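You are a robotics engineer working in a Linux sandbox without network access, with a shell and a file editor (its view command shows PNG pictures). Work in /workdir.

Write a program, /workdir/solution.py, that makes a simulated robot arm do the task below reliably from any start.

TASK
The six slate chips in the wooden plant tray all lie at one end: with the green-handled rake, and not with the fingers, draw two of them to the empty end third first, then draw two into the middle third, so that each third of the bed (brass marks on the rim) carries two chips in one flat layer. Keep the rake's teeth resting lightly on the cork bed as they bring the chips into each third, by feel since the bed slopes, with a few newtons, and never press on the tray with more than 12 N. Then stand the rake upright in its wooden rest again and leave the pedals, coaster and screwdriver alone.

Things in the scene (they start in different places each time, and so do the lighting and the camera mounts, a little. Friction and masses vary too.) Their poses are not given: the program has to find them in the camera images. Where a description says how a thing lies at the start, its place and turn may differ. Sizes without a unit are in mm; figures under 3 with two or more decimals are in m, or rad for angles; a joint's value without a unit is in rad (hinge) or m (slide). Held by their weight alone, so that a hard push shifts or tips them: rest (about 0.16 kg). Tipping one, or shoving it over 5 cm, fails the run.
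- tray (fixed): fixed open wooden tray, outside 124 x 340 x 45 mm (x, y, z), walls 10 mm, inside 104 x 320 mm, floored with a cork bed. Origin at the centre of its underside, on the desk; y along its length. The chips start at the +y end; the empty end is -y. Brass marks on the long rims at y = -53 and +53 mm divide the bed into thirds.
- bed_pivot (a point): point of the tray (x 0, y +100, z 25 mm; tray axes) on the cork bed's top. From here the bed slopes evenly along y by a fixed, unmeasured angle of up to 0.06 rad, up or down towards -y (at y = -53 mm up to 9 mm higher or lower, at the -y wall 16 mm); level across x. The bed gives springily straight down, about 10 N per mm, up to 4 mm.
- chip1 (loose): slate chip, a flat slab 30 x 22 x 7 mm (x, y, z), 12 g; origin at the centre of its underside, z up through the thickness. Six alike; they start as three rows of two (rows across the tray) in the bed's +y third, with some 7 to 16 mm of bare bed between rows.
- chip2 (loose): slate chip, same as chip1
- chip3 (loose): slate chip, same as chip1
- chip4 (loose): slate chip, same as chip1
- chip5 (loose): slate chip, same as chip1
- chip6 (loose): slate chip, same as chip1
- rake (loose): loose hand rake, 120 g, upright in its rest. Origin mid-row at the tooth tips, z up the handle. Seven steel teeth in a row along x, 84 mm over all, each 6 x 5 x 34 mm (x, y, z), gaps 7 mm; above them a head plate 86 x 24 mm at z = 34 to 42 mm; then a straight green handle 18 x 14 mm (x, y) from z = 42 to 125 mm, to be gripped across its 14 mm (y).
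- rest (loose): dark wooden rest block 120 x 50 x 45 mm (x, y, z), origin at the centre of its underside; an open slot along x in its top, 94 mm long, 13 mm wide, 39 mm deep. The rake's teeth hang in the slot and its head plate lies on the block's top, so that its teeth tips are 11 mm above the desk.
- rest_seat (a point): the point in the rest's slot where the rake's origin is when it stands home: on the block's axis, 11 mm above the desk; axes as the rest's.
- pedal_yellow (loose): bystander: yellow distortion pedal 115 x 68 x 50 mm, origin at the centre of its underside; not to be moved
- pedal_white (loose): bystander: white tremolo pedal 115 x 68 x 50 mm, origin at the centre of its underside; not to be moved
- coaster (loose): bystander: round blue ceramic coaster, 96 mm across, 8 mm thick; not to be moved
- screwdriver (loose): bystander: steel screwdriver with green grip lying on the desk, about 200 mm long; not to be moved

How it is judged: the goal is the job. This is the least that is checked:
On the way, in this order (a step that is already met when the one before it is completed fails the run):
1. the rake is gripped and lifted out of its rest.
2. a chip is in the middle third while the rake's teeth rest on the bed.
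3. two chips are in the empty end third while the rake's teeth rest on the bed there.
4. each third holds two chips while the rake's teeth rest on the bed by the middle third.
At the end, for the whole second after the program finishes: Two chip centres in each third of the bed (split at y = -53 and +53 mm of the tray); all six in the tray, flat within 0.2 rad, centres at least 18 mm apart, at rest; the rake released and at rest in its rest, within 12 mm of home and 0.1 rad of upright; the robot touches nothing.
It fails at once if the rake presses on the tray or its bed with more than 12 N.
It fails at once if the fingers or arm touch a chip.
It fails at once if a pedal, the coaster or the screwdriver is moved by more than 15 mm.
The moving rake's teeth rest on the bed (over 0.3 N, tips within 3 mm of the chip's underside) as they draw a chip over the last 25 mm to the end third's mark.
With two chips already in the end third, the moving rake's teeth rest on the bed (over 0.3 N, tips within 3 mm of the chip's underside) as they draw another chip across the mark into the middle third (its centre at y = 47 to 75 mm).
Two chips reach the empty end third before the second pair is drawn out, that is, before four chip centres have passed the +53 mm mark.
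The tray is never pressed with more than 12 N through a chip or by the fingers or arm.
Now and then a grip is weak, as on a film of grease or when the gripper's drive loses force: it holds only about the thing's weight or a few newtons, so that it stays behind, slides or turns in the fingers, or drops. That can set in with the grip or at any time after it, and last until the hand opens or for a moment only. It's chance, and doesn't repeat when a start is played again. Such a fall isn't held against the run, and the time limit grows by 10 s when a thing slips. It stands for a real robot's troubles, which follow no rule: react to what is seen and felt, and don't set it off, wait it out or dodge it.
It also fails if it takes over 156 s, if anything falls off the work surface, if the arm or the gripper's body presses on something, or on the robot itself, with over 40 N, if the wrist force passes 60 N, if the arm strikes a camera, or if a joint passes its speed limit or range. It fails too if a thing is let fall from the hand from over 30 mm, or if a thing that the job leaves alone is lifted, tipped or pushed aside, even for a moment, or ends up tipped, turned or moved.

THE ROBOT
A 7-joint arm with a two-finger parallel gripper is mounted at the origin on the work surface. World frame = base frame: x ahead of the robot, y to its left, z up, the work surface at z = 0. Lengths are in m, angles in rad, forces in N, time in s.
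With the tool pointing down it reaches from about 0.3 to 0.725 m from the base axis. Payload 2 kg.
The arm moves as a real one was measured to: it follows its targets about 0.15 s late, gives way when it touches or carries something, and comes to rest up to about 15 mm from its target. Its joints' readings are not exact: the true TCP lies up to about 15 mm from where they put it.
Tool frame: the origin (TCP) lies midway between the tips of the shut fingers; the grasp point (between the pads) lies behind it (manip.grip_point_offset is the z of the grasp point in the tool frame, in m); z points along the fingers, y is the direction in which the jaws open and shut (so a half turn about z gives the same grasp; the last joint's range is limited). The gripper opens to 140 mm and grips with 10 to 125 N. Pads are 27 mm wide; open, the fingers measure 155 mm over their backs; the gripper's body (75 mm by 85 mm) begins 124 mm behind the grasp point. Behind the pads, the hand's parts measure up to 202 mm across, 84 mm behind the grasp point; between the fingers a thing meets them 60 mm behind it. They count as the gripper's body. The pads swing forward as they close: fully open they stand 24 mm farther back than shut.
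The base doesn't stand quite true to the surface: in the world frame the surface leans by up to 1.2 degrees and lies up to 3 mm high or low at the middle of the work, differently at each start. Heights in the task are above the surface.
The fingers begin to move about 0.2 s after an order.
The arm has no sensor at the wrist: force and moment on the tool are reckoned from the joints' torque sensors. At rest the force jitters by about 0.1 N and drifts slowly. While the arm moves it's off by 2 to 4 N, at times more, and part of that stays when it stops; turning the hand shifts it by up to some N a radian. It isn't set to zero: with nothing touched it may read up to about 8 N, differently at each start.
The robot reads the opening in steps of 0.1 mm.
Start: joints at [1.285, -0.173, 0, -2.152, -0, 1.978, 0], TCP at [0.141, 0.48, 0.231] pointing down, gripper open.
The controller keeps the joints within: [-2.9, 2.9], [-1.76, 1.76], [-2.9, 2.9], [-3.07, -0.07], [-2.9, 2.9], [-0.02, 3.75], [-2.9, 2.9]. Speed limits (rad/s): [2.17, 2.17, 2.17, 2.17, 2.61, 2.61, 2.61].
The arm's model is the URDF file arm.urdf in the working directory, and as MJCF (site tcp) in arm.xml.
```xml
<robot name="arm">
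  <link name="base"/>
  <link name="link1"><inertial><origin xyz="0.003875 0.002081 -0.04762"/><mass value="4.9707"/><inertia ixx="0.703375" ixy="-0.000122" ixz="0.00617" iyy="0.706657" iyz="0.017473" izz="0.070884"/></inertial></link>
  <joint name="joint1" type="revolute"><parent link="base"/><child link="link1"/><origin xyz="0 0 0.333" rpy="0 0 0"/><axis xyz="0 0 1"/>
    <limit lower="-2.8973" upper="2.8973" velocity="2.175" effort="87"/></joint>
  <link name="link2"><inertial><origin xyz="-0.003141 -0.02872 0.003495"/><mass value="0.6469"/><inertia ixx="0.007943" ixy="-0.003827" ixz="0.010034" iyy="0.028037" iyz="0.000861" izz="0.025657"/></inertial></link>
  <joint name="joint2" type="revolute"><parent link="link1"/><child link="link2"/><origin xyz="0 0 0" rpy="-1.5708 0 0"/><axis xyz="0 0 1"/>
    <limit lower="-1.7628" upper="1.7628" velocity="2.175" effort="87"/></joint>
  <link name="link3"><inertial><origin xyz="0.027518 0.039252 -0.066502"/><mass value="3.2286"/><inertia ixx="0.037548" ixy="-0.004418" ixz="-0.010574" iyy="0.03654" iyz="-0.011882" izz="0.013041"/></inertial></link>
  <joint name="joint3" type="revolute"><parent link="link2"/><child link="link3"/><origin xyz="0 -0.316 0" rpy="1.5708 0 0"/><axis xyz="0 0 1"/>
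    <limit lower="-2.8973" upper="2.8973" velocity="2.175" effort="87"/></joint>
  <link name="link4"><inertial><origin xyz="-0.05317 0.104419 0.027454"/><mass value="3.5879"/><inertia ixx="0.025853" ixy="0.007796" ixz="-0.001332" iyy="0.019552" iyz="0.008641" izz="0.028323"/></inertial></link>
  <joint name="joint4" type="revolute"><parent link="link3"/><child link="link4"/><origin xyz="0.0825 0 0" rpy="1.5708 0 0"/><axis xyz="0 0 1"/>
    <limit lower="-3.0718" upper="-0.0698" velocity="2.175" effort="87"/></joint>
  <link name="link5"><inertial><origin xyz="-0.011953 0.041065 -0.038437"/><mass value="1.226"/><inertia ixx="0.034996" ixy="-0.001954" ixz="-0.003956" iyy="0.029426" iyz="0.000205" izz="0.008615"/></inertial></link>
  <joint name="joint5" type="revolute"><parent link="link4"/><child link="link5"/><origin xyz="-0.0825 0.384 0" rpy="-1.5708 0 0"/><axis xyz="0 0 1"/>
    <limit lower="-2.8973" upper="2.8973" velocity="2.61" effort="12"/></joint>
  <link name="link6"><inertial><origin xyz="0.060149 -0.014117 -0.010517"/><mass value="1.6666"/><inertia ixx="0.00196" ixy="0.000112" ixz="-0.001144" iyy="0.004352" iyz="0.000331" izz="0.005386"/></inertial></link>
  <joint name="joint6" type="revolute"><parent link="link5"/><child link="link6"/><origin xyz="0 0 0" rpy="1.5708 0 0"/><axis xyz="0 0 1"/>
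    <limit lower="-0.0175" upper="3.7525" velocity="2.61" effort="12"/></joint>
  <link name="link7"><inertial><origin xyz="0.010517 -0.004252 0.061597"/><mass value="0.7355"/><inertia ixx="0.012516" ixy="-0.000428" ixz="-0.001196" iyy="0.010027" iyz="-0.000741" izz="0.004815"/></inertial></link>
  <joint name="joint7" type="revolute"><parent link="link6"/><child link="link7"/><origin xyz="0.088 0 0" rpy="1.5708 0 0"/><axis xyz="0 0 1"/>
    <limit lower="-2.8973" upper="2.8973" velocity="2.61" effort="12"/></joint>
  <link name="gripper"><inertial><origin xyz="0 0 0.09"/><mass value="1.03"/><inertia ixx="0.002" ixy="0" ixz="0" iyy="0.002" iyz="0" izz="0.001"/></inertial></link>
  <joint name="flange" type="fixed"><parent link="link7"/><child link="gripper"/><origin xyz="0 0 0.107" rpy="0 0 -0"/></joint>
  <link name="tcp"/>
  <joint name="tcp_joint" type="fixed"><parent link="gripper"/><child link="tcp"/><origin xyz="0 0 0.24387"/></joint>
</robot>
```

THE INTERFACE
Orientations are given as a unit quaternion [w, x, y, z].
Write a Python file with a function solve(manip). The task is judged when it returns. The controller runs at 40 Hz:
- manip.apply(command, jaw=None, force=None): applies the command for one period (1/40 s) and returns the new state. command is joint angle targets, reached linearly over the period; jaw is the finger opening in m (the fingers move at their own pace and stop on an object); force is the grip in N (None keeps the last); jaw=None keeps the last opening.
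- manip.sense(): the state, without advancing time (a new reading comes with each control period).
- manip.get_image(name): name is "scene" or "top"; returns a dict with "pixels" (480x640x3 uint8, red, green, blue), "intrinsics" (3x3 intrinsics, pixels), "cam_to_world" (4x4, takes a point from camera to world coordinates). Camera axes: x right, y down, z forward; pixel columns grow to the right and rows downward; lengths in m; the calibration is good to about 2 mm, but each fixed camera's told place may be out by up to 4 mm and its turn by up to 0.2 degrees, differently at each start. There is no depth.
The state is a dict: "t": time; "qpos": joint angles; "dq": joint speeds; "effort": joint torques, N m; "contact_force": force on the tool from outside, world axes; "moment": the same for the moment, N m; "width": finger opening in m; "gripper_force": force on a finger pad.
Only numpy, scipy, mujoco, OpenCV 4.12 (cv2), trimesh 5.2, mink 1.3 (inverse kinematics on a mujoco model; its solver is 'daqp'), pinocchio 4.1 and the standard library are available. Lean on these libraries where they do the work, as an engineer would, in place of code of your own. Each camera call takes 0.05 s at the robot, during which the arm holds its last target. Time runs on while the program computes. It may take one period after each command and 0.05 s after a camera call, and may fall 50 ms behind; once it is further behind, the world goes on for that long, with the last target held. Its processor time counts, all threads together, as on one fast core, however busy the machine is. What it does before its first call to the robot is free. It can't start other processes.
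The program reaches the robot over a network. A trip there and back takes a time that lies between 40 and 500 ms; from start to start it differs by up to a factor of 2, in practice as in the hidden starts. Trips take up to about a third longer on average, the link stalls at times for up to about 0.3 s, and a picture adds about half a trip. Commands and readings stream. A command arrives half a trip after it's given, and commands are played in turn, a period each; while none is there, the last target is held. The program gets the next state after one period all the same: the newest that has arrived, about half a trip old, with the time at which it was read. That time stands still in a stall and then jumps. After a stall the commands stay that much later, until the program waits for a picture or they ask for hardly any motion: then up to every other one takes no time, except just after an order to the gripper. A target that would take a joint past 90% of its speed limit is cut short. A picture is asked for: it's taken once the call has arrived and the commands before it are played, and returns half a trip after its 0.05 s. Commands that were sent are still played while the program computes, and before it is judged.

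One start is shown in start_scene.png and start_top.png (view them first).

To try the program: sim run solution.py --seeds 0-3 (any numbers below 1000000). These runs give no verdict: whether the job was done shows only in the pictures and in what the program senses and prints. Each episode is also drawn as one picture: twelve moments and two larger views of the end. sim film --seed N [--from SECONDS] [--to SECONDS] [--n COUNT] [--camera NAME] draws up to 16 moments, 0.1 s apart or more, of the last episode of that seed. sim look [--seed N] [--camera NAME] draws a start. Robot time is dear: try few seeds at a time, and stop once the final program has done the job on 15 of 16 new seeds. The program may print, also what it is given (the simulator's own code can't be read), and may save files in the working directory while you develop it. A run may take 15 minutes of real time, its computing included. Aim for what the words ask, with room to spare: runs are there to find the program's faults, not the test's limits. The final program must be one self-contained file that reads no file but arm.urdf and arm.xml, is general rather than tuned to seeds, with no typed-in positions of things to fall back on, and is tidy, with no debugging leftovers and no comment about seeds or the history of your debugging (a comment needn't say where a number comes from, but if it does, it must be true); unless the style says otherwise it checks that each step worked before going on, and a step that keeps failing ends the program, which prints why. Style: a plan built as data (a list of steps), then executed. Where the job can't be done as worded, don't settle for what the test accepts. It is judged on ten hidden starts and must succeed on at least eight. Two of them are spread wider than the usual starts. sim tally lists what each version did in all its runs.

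View /workdir/start_scene.png

View /workdir/start_top.png

```bash
cd /workdir; ls -la; cat arm.xml; sim --help; sim run --help; sim look --help; sim film --help; nproc
```

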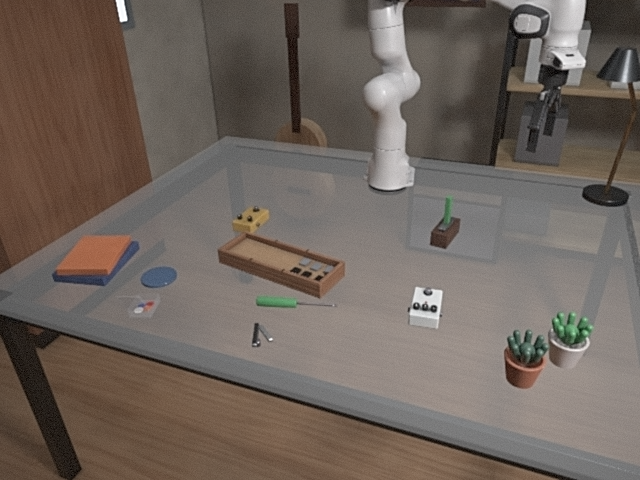

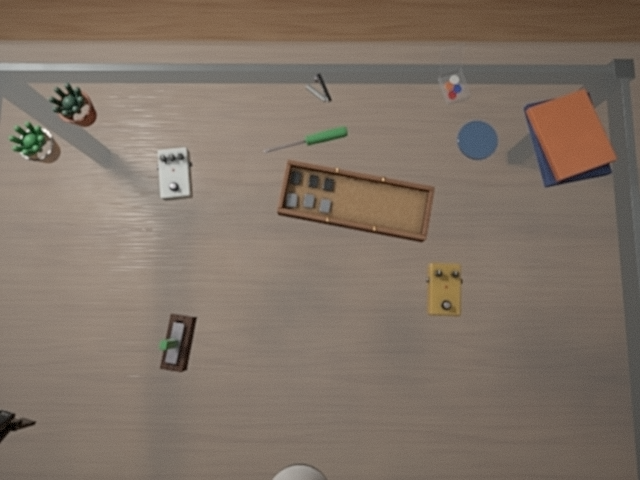

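```text
total 832
drwxr-xr-x  3 agent agent   4096 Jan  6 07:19 .
drwxr-xr-x 23 root  root    4096 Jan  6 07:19 ..
-rw-r--r--  1 agent agent   3564 Jan  1  1970 arm.urdf
-rw-r--r--  1 agent agent   2537 Jan  1  1970 arm.xml
drwxr-xr-x  2 agent agent   4096 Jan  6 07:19 pics
-rw-r--r--  1 agent agent 446219 Jan  1  1970 start_scene.png
-rw-r--r--  1 agent agent 381683 Jan  1  1970 start_top.png
<mujoco model="arm">
  <compiler angle="radian" eulerseq="XYZ"/>
  <worldbody>
    <body name="link1" pos="0 0 0.333" euler="0 0 0">
      <joint name="joint1" axis="0 0 1" range="-2.8973 2.8973" armature="0.135"/>
      <inertial pos="0.003875 0.002081 -0.04762" mass="4.9707" fullinertia="0.703375 0.706657 0.070884 -0.000122 0.00617 0.017473"/>
      <body name="link2" pos="0 0 0" euler="-1.5708 0 0">
        <joint name="joint2" axis="0 0 1" range="-1.7628 1.7628" armature="0.271"/>
        <inertial pos="-0.003141 -0.02872 0.003495" mass="0.6469" fullinertia="0.007943 0.028037 0.025657 -0.003827 0.010034 0.000861"/>
        <body name="link3" pos="0 -0.316 0" euler="1.5708 0 0">
          <joint name="joint3" axis="0 0 1" range="-2.8973 2.8973" armature="0.0984"/>
          <inertial pos="0.027518 0.039252 -0.066502" mass="3.2286" fullinertia="0.037548 0.03654 0.013041 -0.004418 -0.010574 -0.011882"/>
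          <body name="link4" pos="0.0825 0 0" euler="1.5708 0 0">
            <joint name="joint4" axis="0 0 1" range="-3.0718 -0.0698" armature="0.0771"/>
            <inertial pos="-0.05317 0.104419 0.027454" mass="3.5879" fullinertia="0.025853 0.019552 0.028323 0.007796 -0.001332 0.008641"/>
            <body name="link5" pos="-0.0825 0.384 0" euler="-1.5708 0 0">
              <joint name="joint5" axis="0 0 1" range="-2.8973 2.8973" armature="0.0378"/>
              <inertial pos="-0.011953 0.041065 -0.038437" mass="1.226" fullinertia="0.034996 0.029426 0.008615 -0.001954 -0.003956 0.000205"/>
              <body name="link6" pos="0 0 0" euler="1.5708 0 0">
                <joint name="joint6" axis="0 0 1" range="-0.0175 3.7525" armature="0.0402"/>
                <inertial pos="0.060149 -0.014117 -0.010517" mass="1.6666" fullinertia="0.00196 0.004352 0.005386 0.000112 -0.001144 0.000331"/>
                <body name="link7" pos="0.088 0 0" euler="1.5708 0 0">
                  <joint name="joint7" axis="0 0 1" range="-2.8973 2.8973" armature="0.0228"/>
                  <inertial pos="0.010517 -0.004252 0.061597" mass="0.7355" fullinertia="0.012516 0.010027 0.004815 -0.000428 -0.001196 -0.000741"/>
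                  <body name="gripper" pos="0 0 0.107" euler="0 0 -0">
                    <inertial pos="0 0 0.090" mass="1.03" diaginertia="0.002 0.002 0.001"/>
                    <site name="tcp" pos="0 0 0.24387"/>
                  </body>
                </body>
              </body>
            </body>
          </body>
        </body>
      </body>
    </body>
  </worldbody>
</mujoco>usage: sim [-h] {run,look,film,tally} ...

positional arguments:
  {run,look,film,tally}

options:
  -h, --help            show this help message and exit
usage: sim run [-h] [--seeds SEEDS] [--film] program

positional arguments:
  program

options:
  -h, --help     show this help message and exit
  --seeds SEEDS
  --film
usage: sim look [-h] [--seed SEED] [--camera CAMERA]

options:
  -h, --help       show this help message and exit
  --seed SEED
  --camera CAMERA
usage: sim film [-h] [--seed SEED] [--from START] [--to STOP] [--n N]
                [--camera CAMERA]

options:
  -h, --help       show this help message and exit
  --seed SEED
  --from START
  --to STOP
  --n N
  --camera CAMERA
4
```

```bash
cd /workdir; mkdir -p data; time sim look --seed 1; sim look --seed 2 --camera top; ls pics; sim tally
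cat > cap.py <<'E'
import numpy as np, pickle, time, os
def solve(manip):
    s=manip.sense(); print(s, manip.grip_point_offset, [a for a in dir(manip) if not a.startswith('_')])
    out={}
    for n in ['top','scene']:
        out[n]=[]
        for k in range(3):
            out[n].append(manip.get_image(n)); print(manip.sense()['t'])
        print(out[n][0]['intrinsics'],out[n][0]['cam_to_world'], out[n][0].keys())
    i=len(os.listdir('data'))
    pickle.dump(out,open(f'data/c{i}.pkl','wb'))
E
time sim run cap.py --seeds 0-1; ls data
```

```text
picture: /workdir/pics/look_1.png
picture: /workdir/pics/look_2.png
look_1.png
look_2.png
no runs yet
seed 0: ran (6.53 s)
  peaks (forces smoothed over 0.04 s; joint_speed as a share of its limit): {'wrist_N': 0.03, 'joint_speed': 0.0}
  printed:
    {'t': 0.0, 'qpos': array([ 1.28498270e+00, -1.70957805e-01,  3.35508800e-05, -2.15161923e+00,
           -3.36027522e-07,  1.97844543e+00,  3.29936105e-05]), 'dq': array([-0.00329275, -0.00163353, -0.00279371, -0.00017284,  0.00145066,
            0.00493461,  0.00042701]), 'effort': array([  0.81966734, -28.01421079,   0.58843521,  24.7250956 ,
             1.074342  ,   2.23686665,  -0.18947568]), 'contact_force': array([ 2.1659029 ,  1.80059286, -2.86530175]), 'moment': array([ 0.232404  , -0.49995771, -0.13973111]), 'gripper_force': 0.0, 'width': 0.14003900000000002} -0.0188 ['Unreachable', 'apply', 'get_image', 'grip_point_offset', 'sense']
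    0.5583
    1.4583
    2.2667
    [[521.10112698   0.         317.20015401]
     [  0.         521.10112698 239.10381942]
     [  0.           0.           1.        ]] [[-0.00589575 -0.98780313  0.15559635  0.39912766]
     [-0.99994128  0.00723847  0.00806433 -0.04283646]
     [-0.00909225 -0.15553967 -0.9877878   1.17940577]
     [ 0.          0.          0.          1.        ]] dict_keys(['pixels', 'intrinsics', 'cam_to_world'])
    3.0583
    3.9917
    4.9583
    [[535.72566835   0.         319.48614559]
     [  0.         535.72566835 247.55850288]
     [  0.           0.           1.        ]] [[-0.39269461  0.47593758 -0.78693987  1.73063363]
     [ 0.91951116  0.21903749 -0.32637679  0.46737016]
     [ 0.01703435 -0.8517664  -0.52364475  0.82150866]
     [ 0.          0.          0.          1.        ]] dict_keys(['pixels', 'intrinsics', 'cam_to_world'])
seed 1: ran (5.34 s)
  peaks (forces smoothed over 0.04 s; joint_speed as a share of its limit): {'wrist_N': 0.03, 'joint_speed': 0.0}
  printed:
    {'t': 0.0, 'qpos': array([ 1.28500369e+00, -1.70908404e-01,  4.87046897e-05, -2.15162954e+00,
            5.95718938e-06,  1.97851073e+00, -8.76715197e-06]), 'dq': array([-0.00279781, -0.0001025 ,  0.00304349,  0.00296512,  0.00177128,
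            0.00308636,  0.00138331]), 'effort': array([ -0.0278629 , -26.20621569,  -0.25092081,  25.42571124,
             0.6466276 ,   3.23277628,  -0.17252912]), 'contact_force': array([-0.38449869, -3.40082571, -0.78430004]), 'moment': array([-0.1417836 ,  0.03214425, -0.11652442]), 'gripper_force': 0.0, 'width': 0.14003900000000002} -0.0188 ['Unreachable', 'apply', 'get_image', 'grip_point_offset', 'sense']
    0.45
    1.15
    1.875
    [[521.10112698   0.         317.20015401]
     [  0.         521.10112698 239.10381942]
     [  0.           0.           1.        ]] [[-0.02002635 -0.98878214  0.14801627  0.40358456]
     [-0.99979865  0.01999289 -0.00171405 -0.01857238]
     [-0.00126445 -0.14802079 -0.98898344  1.20227421]
     [ 0.          0.          0.          1.        ]] dict_keys(['pixels', 'intrinsics', 'cam_to_world'])
    2.525
    3.2167
    3.85
    [[535.72566835   0.         319.48614559]
     [  0.         535.72566835 247.55850288]
     [  0.           0.           1.        ]] [[-0.37201342  0.45503155 -0.80904407  1.74496862]
     [ 0.92814296  0.19410336 -0.31760752  0.45532956]
     [ 0.01251672 -0.86906281 -0.49454339  0.75727235]
     [ 0.          0.          0.          1.        ]] dict_keys(['pixels', 'intrinsics', 'cam_to_world'])
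2 run
c0.pkl
c1.pkl

real	0m1.735s
user	0m0.024s
sys	0m0.004s

real	0m6.399s
user	0m0.012s
sys	0m0.013s
```

View /workdir/pics/look_1.png

```bash
cd /workdir; cat > cap.py <<'E'
import numpy as np, pickle, time, os
def solve(manip):
    out={}
    for n in ['top','scene']:
        out[n]=[manip.get_image(n) for k in range(2)]
    print(manip.sense()['t'])
    i=len(os.listdir('data'))
    pickle.dump(out,open(f'data/c{i}.pkl','wb'))
E
for s in 2 3 4 5 6 7 8 9 10 11; do sim run cap.py --seeds $s | tail -2|head -1; done; ls data
cat > v.py <<'E'
import pickle,cv2,numpy as np
for n in ['top','scene']:
    ims=[pickle.load(open(f'data/c{i}.pkl','rb'))[n][0]['pixels'] for i in range(12)]
    g=np.vstack([np.hstack(ims[r*3:r*3+3]) for r in range(4)])
    cv2.imwrite(f'pics/all_{n}.png',g[...,::-1])
E
python v.py || python3 v.py
```

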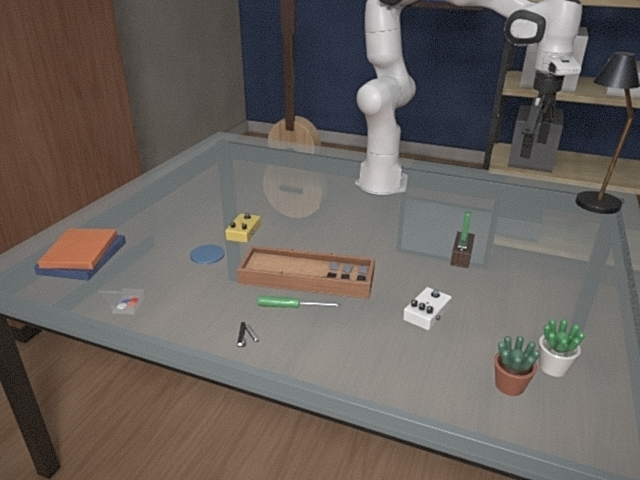

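```text
    2.8167
    2.55
    2.4417
    2.3
    3.0833
    2.8
    2.2
    2.7
    2.2583
    2.65
c0.pkl
c1.pkl
c10.pkl
c11.pkl
c2.pkl
c3.pkl
c4.pkl
c5.pkl
c6.pkl
c7.pkl
c8.pkl
c9.pkl
```

View /workdir/pics/all_top.png

View /workdir/pics/all_scene.png

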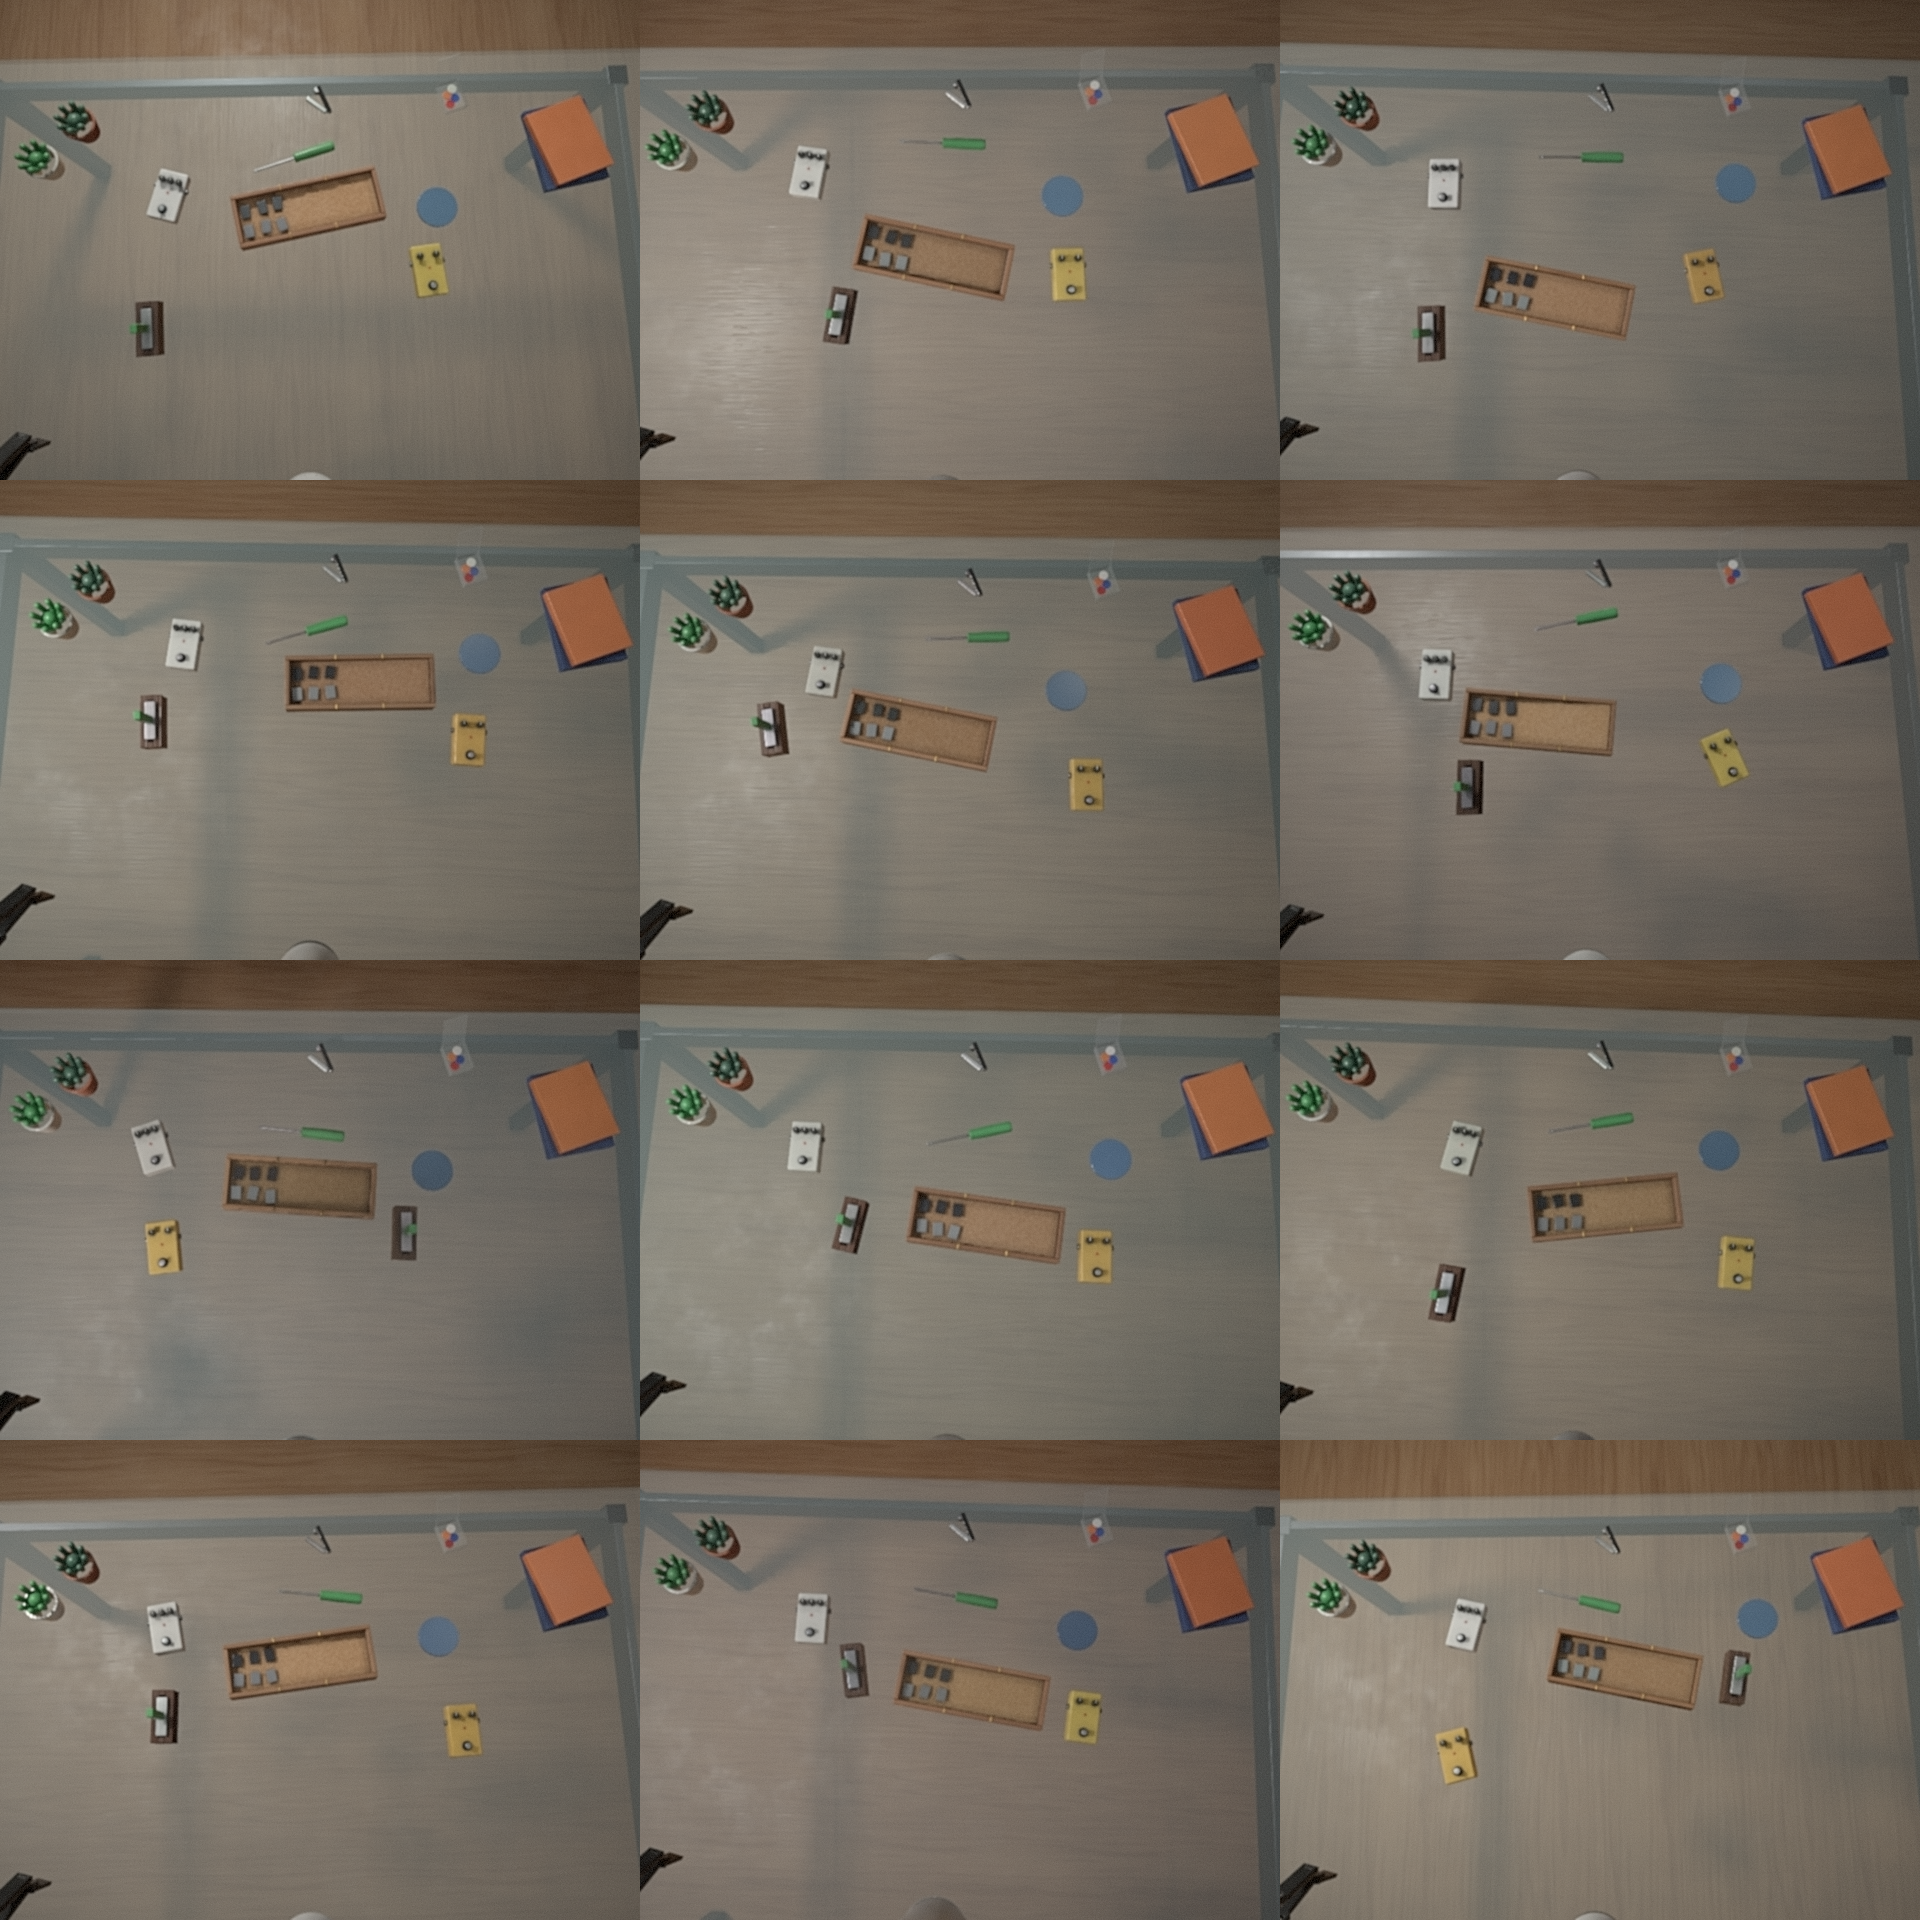

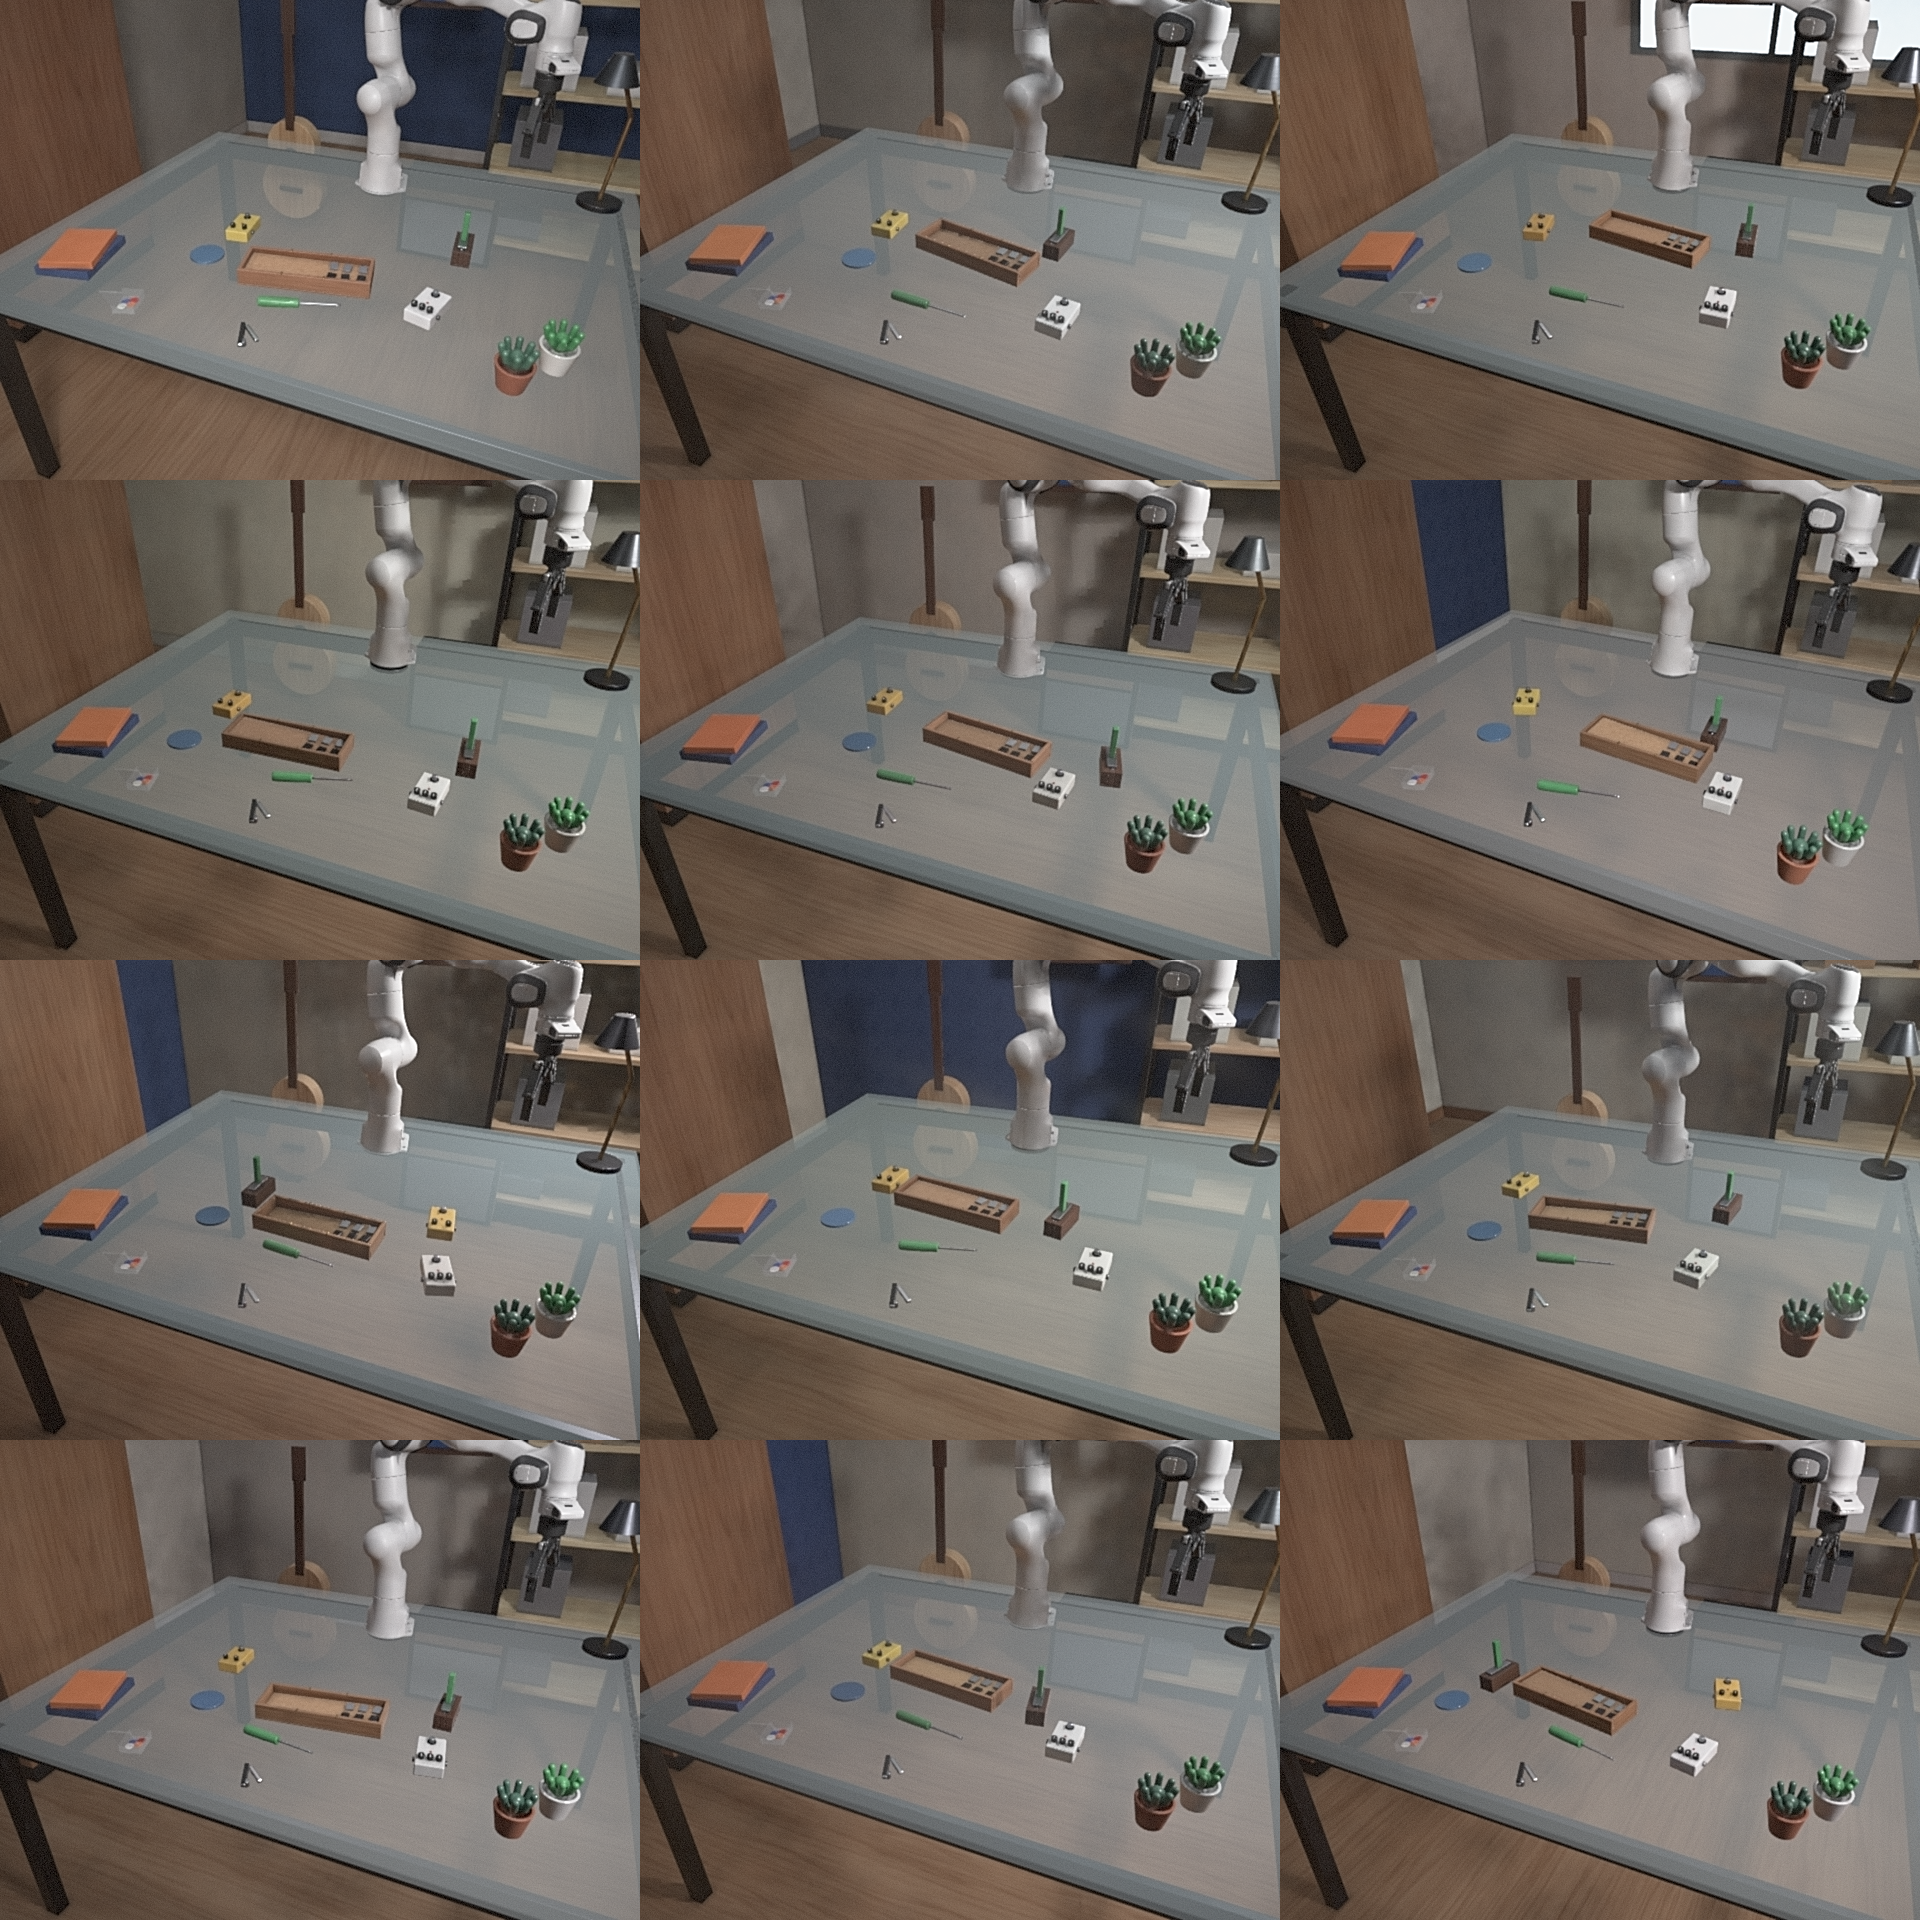

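```bash
cd /workdir; cat > v.py <<'E'
import pickle,cv2,numpy as np
L=lambda i,n:np.mean([x['pixels'] for x in pickle.load(open(f'data/c{i}.pkl','rb'))[n]],0).astype(np.uint8)
z=lambda im,x,y,w,h,s:cv2.resize(im[y:y+h,x:x+w],None,fx=s,fy=s,interpolation=cv2.INTER_CUBIC)
a=np.hstack([z(L(0,'top'),220,160,180,100,5),z(L(0,'top'),100,280,100,100,5)])
b=np.hstack([z(L(0,'scene'),220,220,180,100,5),z(L(0,'scene'),410,190,100,100,5)])
c=np.hstack([z(L(6,'top'),210,180,180,100,5),z(L(6,'top'),360,220,100,100,5)])
d=np.hstack([z(L(6,'scene'),230,210,180,100,5),z(L(6,'scene'),210,180,100,100,5)])
cv2.imwrite('pics/z.png',np.vstack([a,b,c,d])[...,::-1])
E
python v.py
```

View /workdir/pics/z.png

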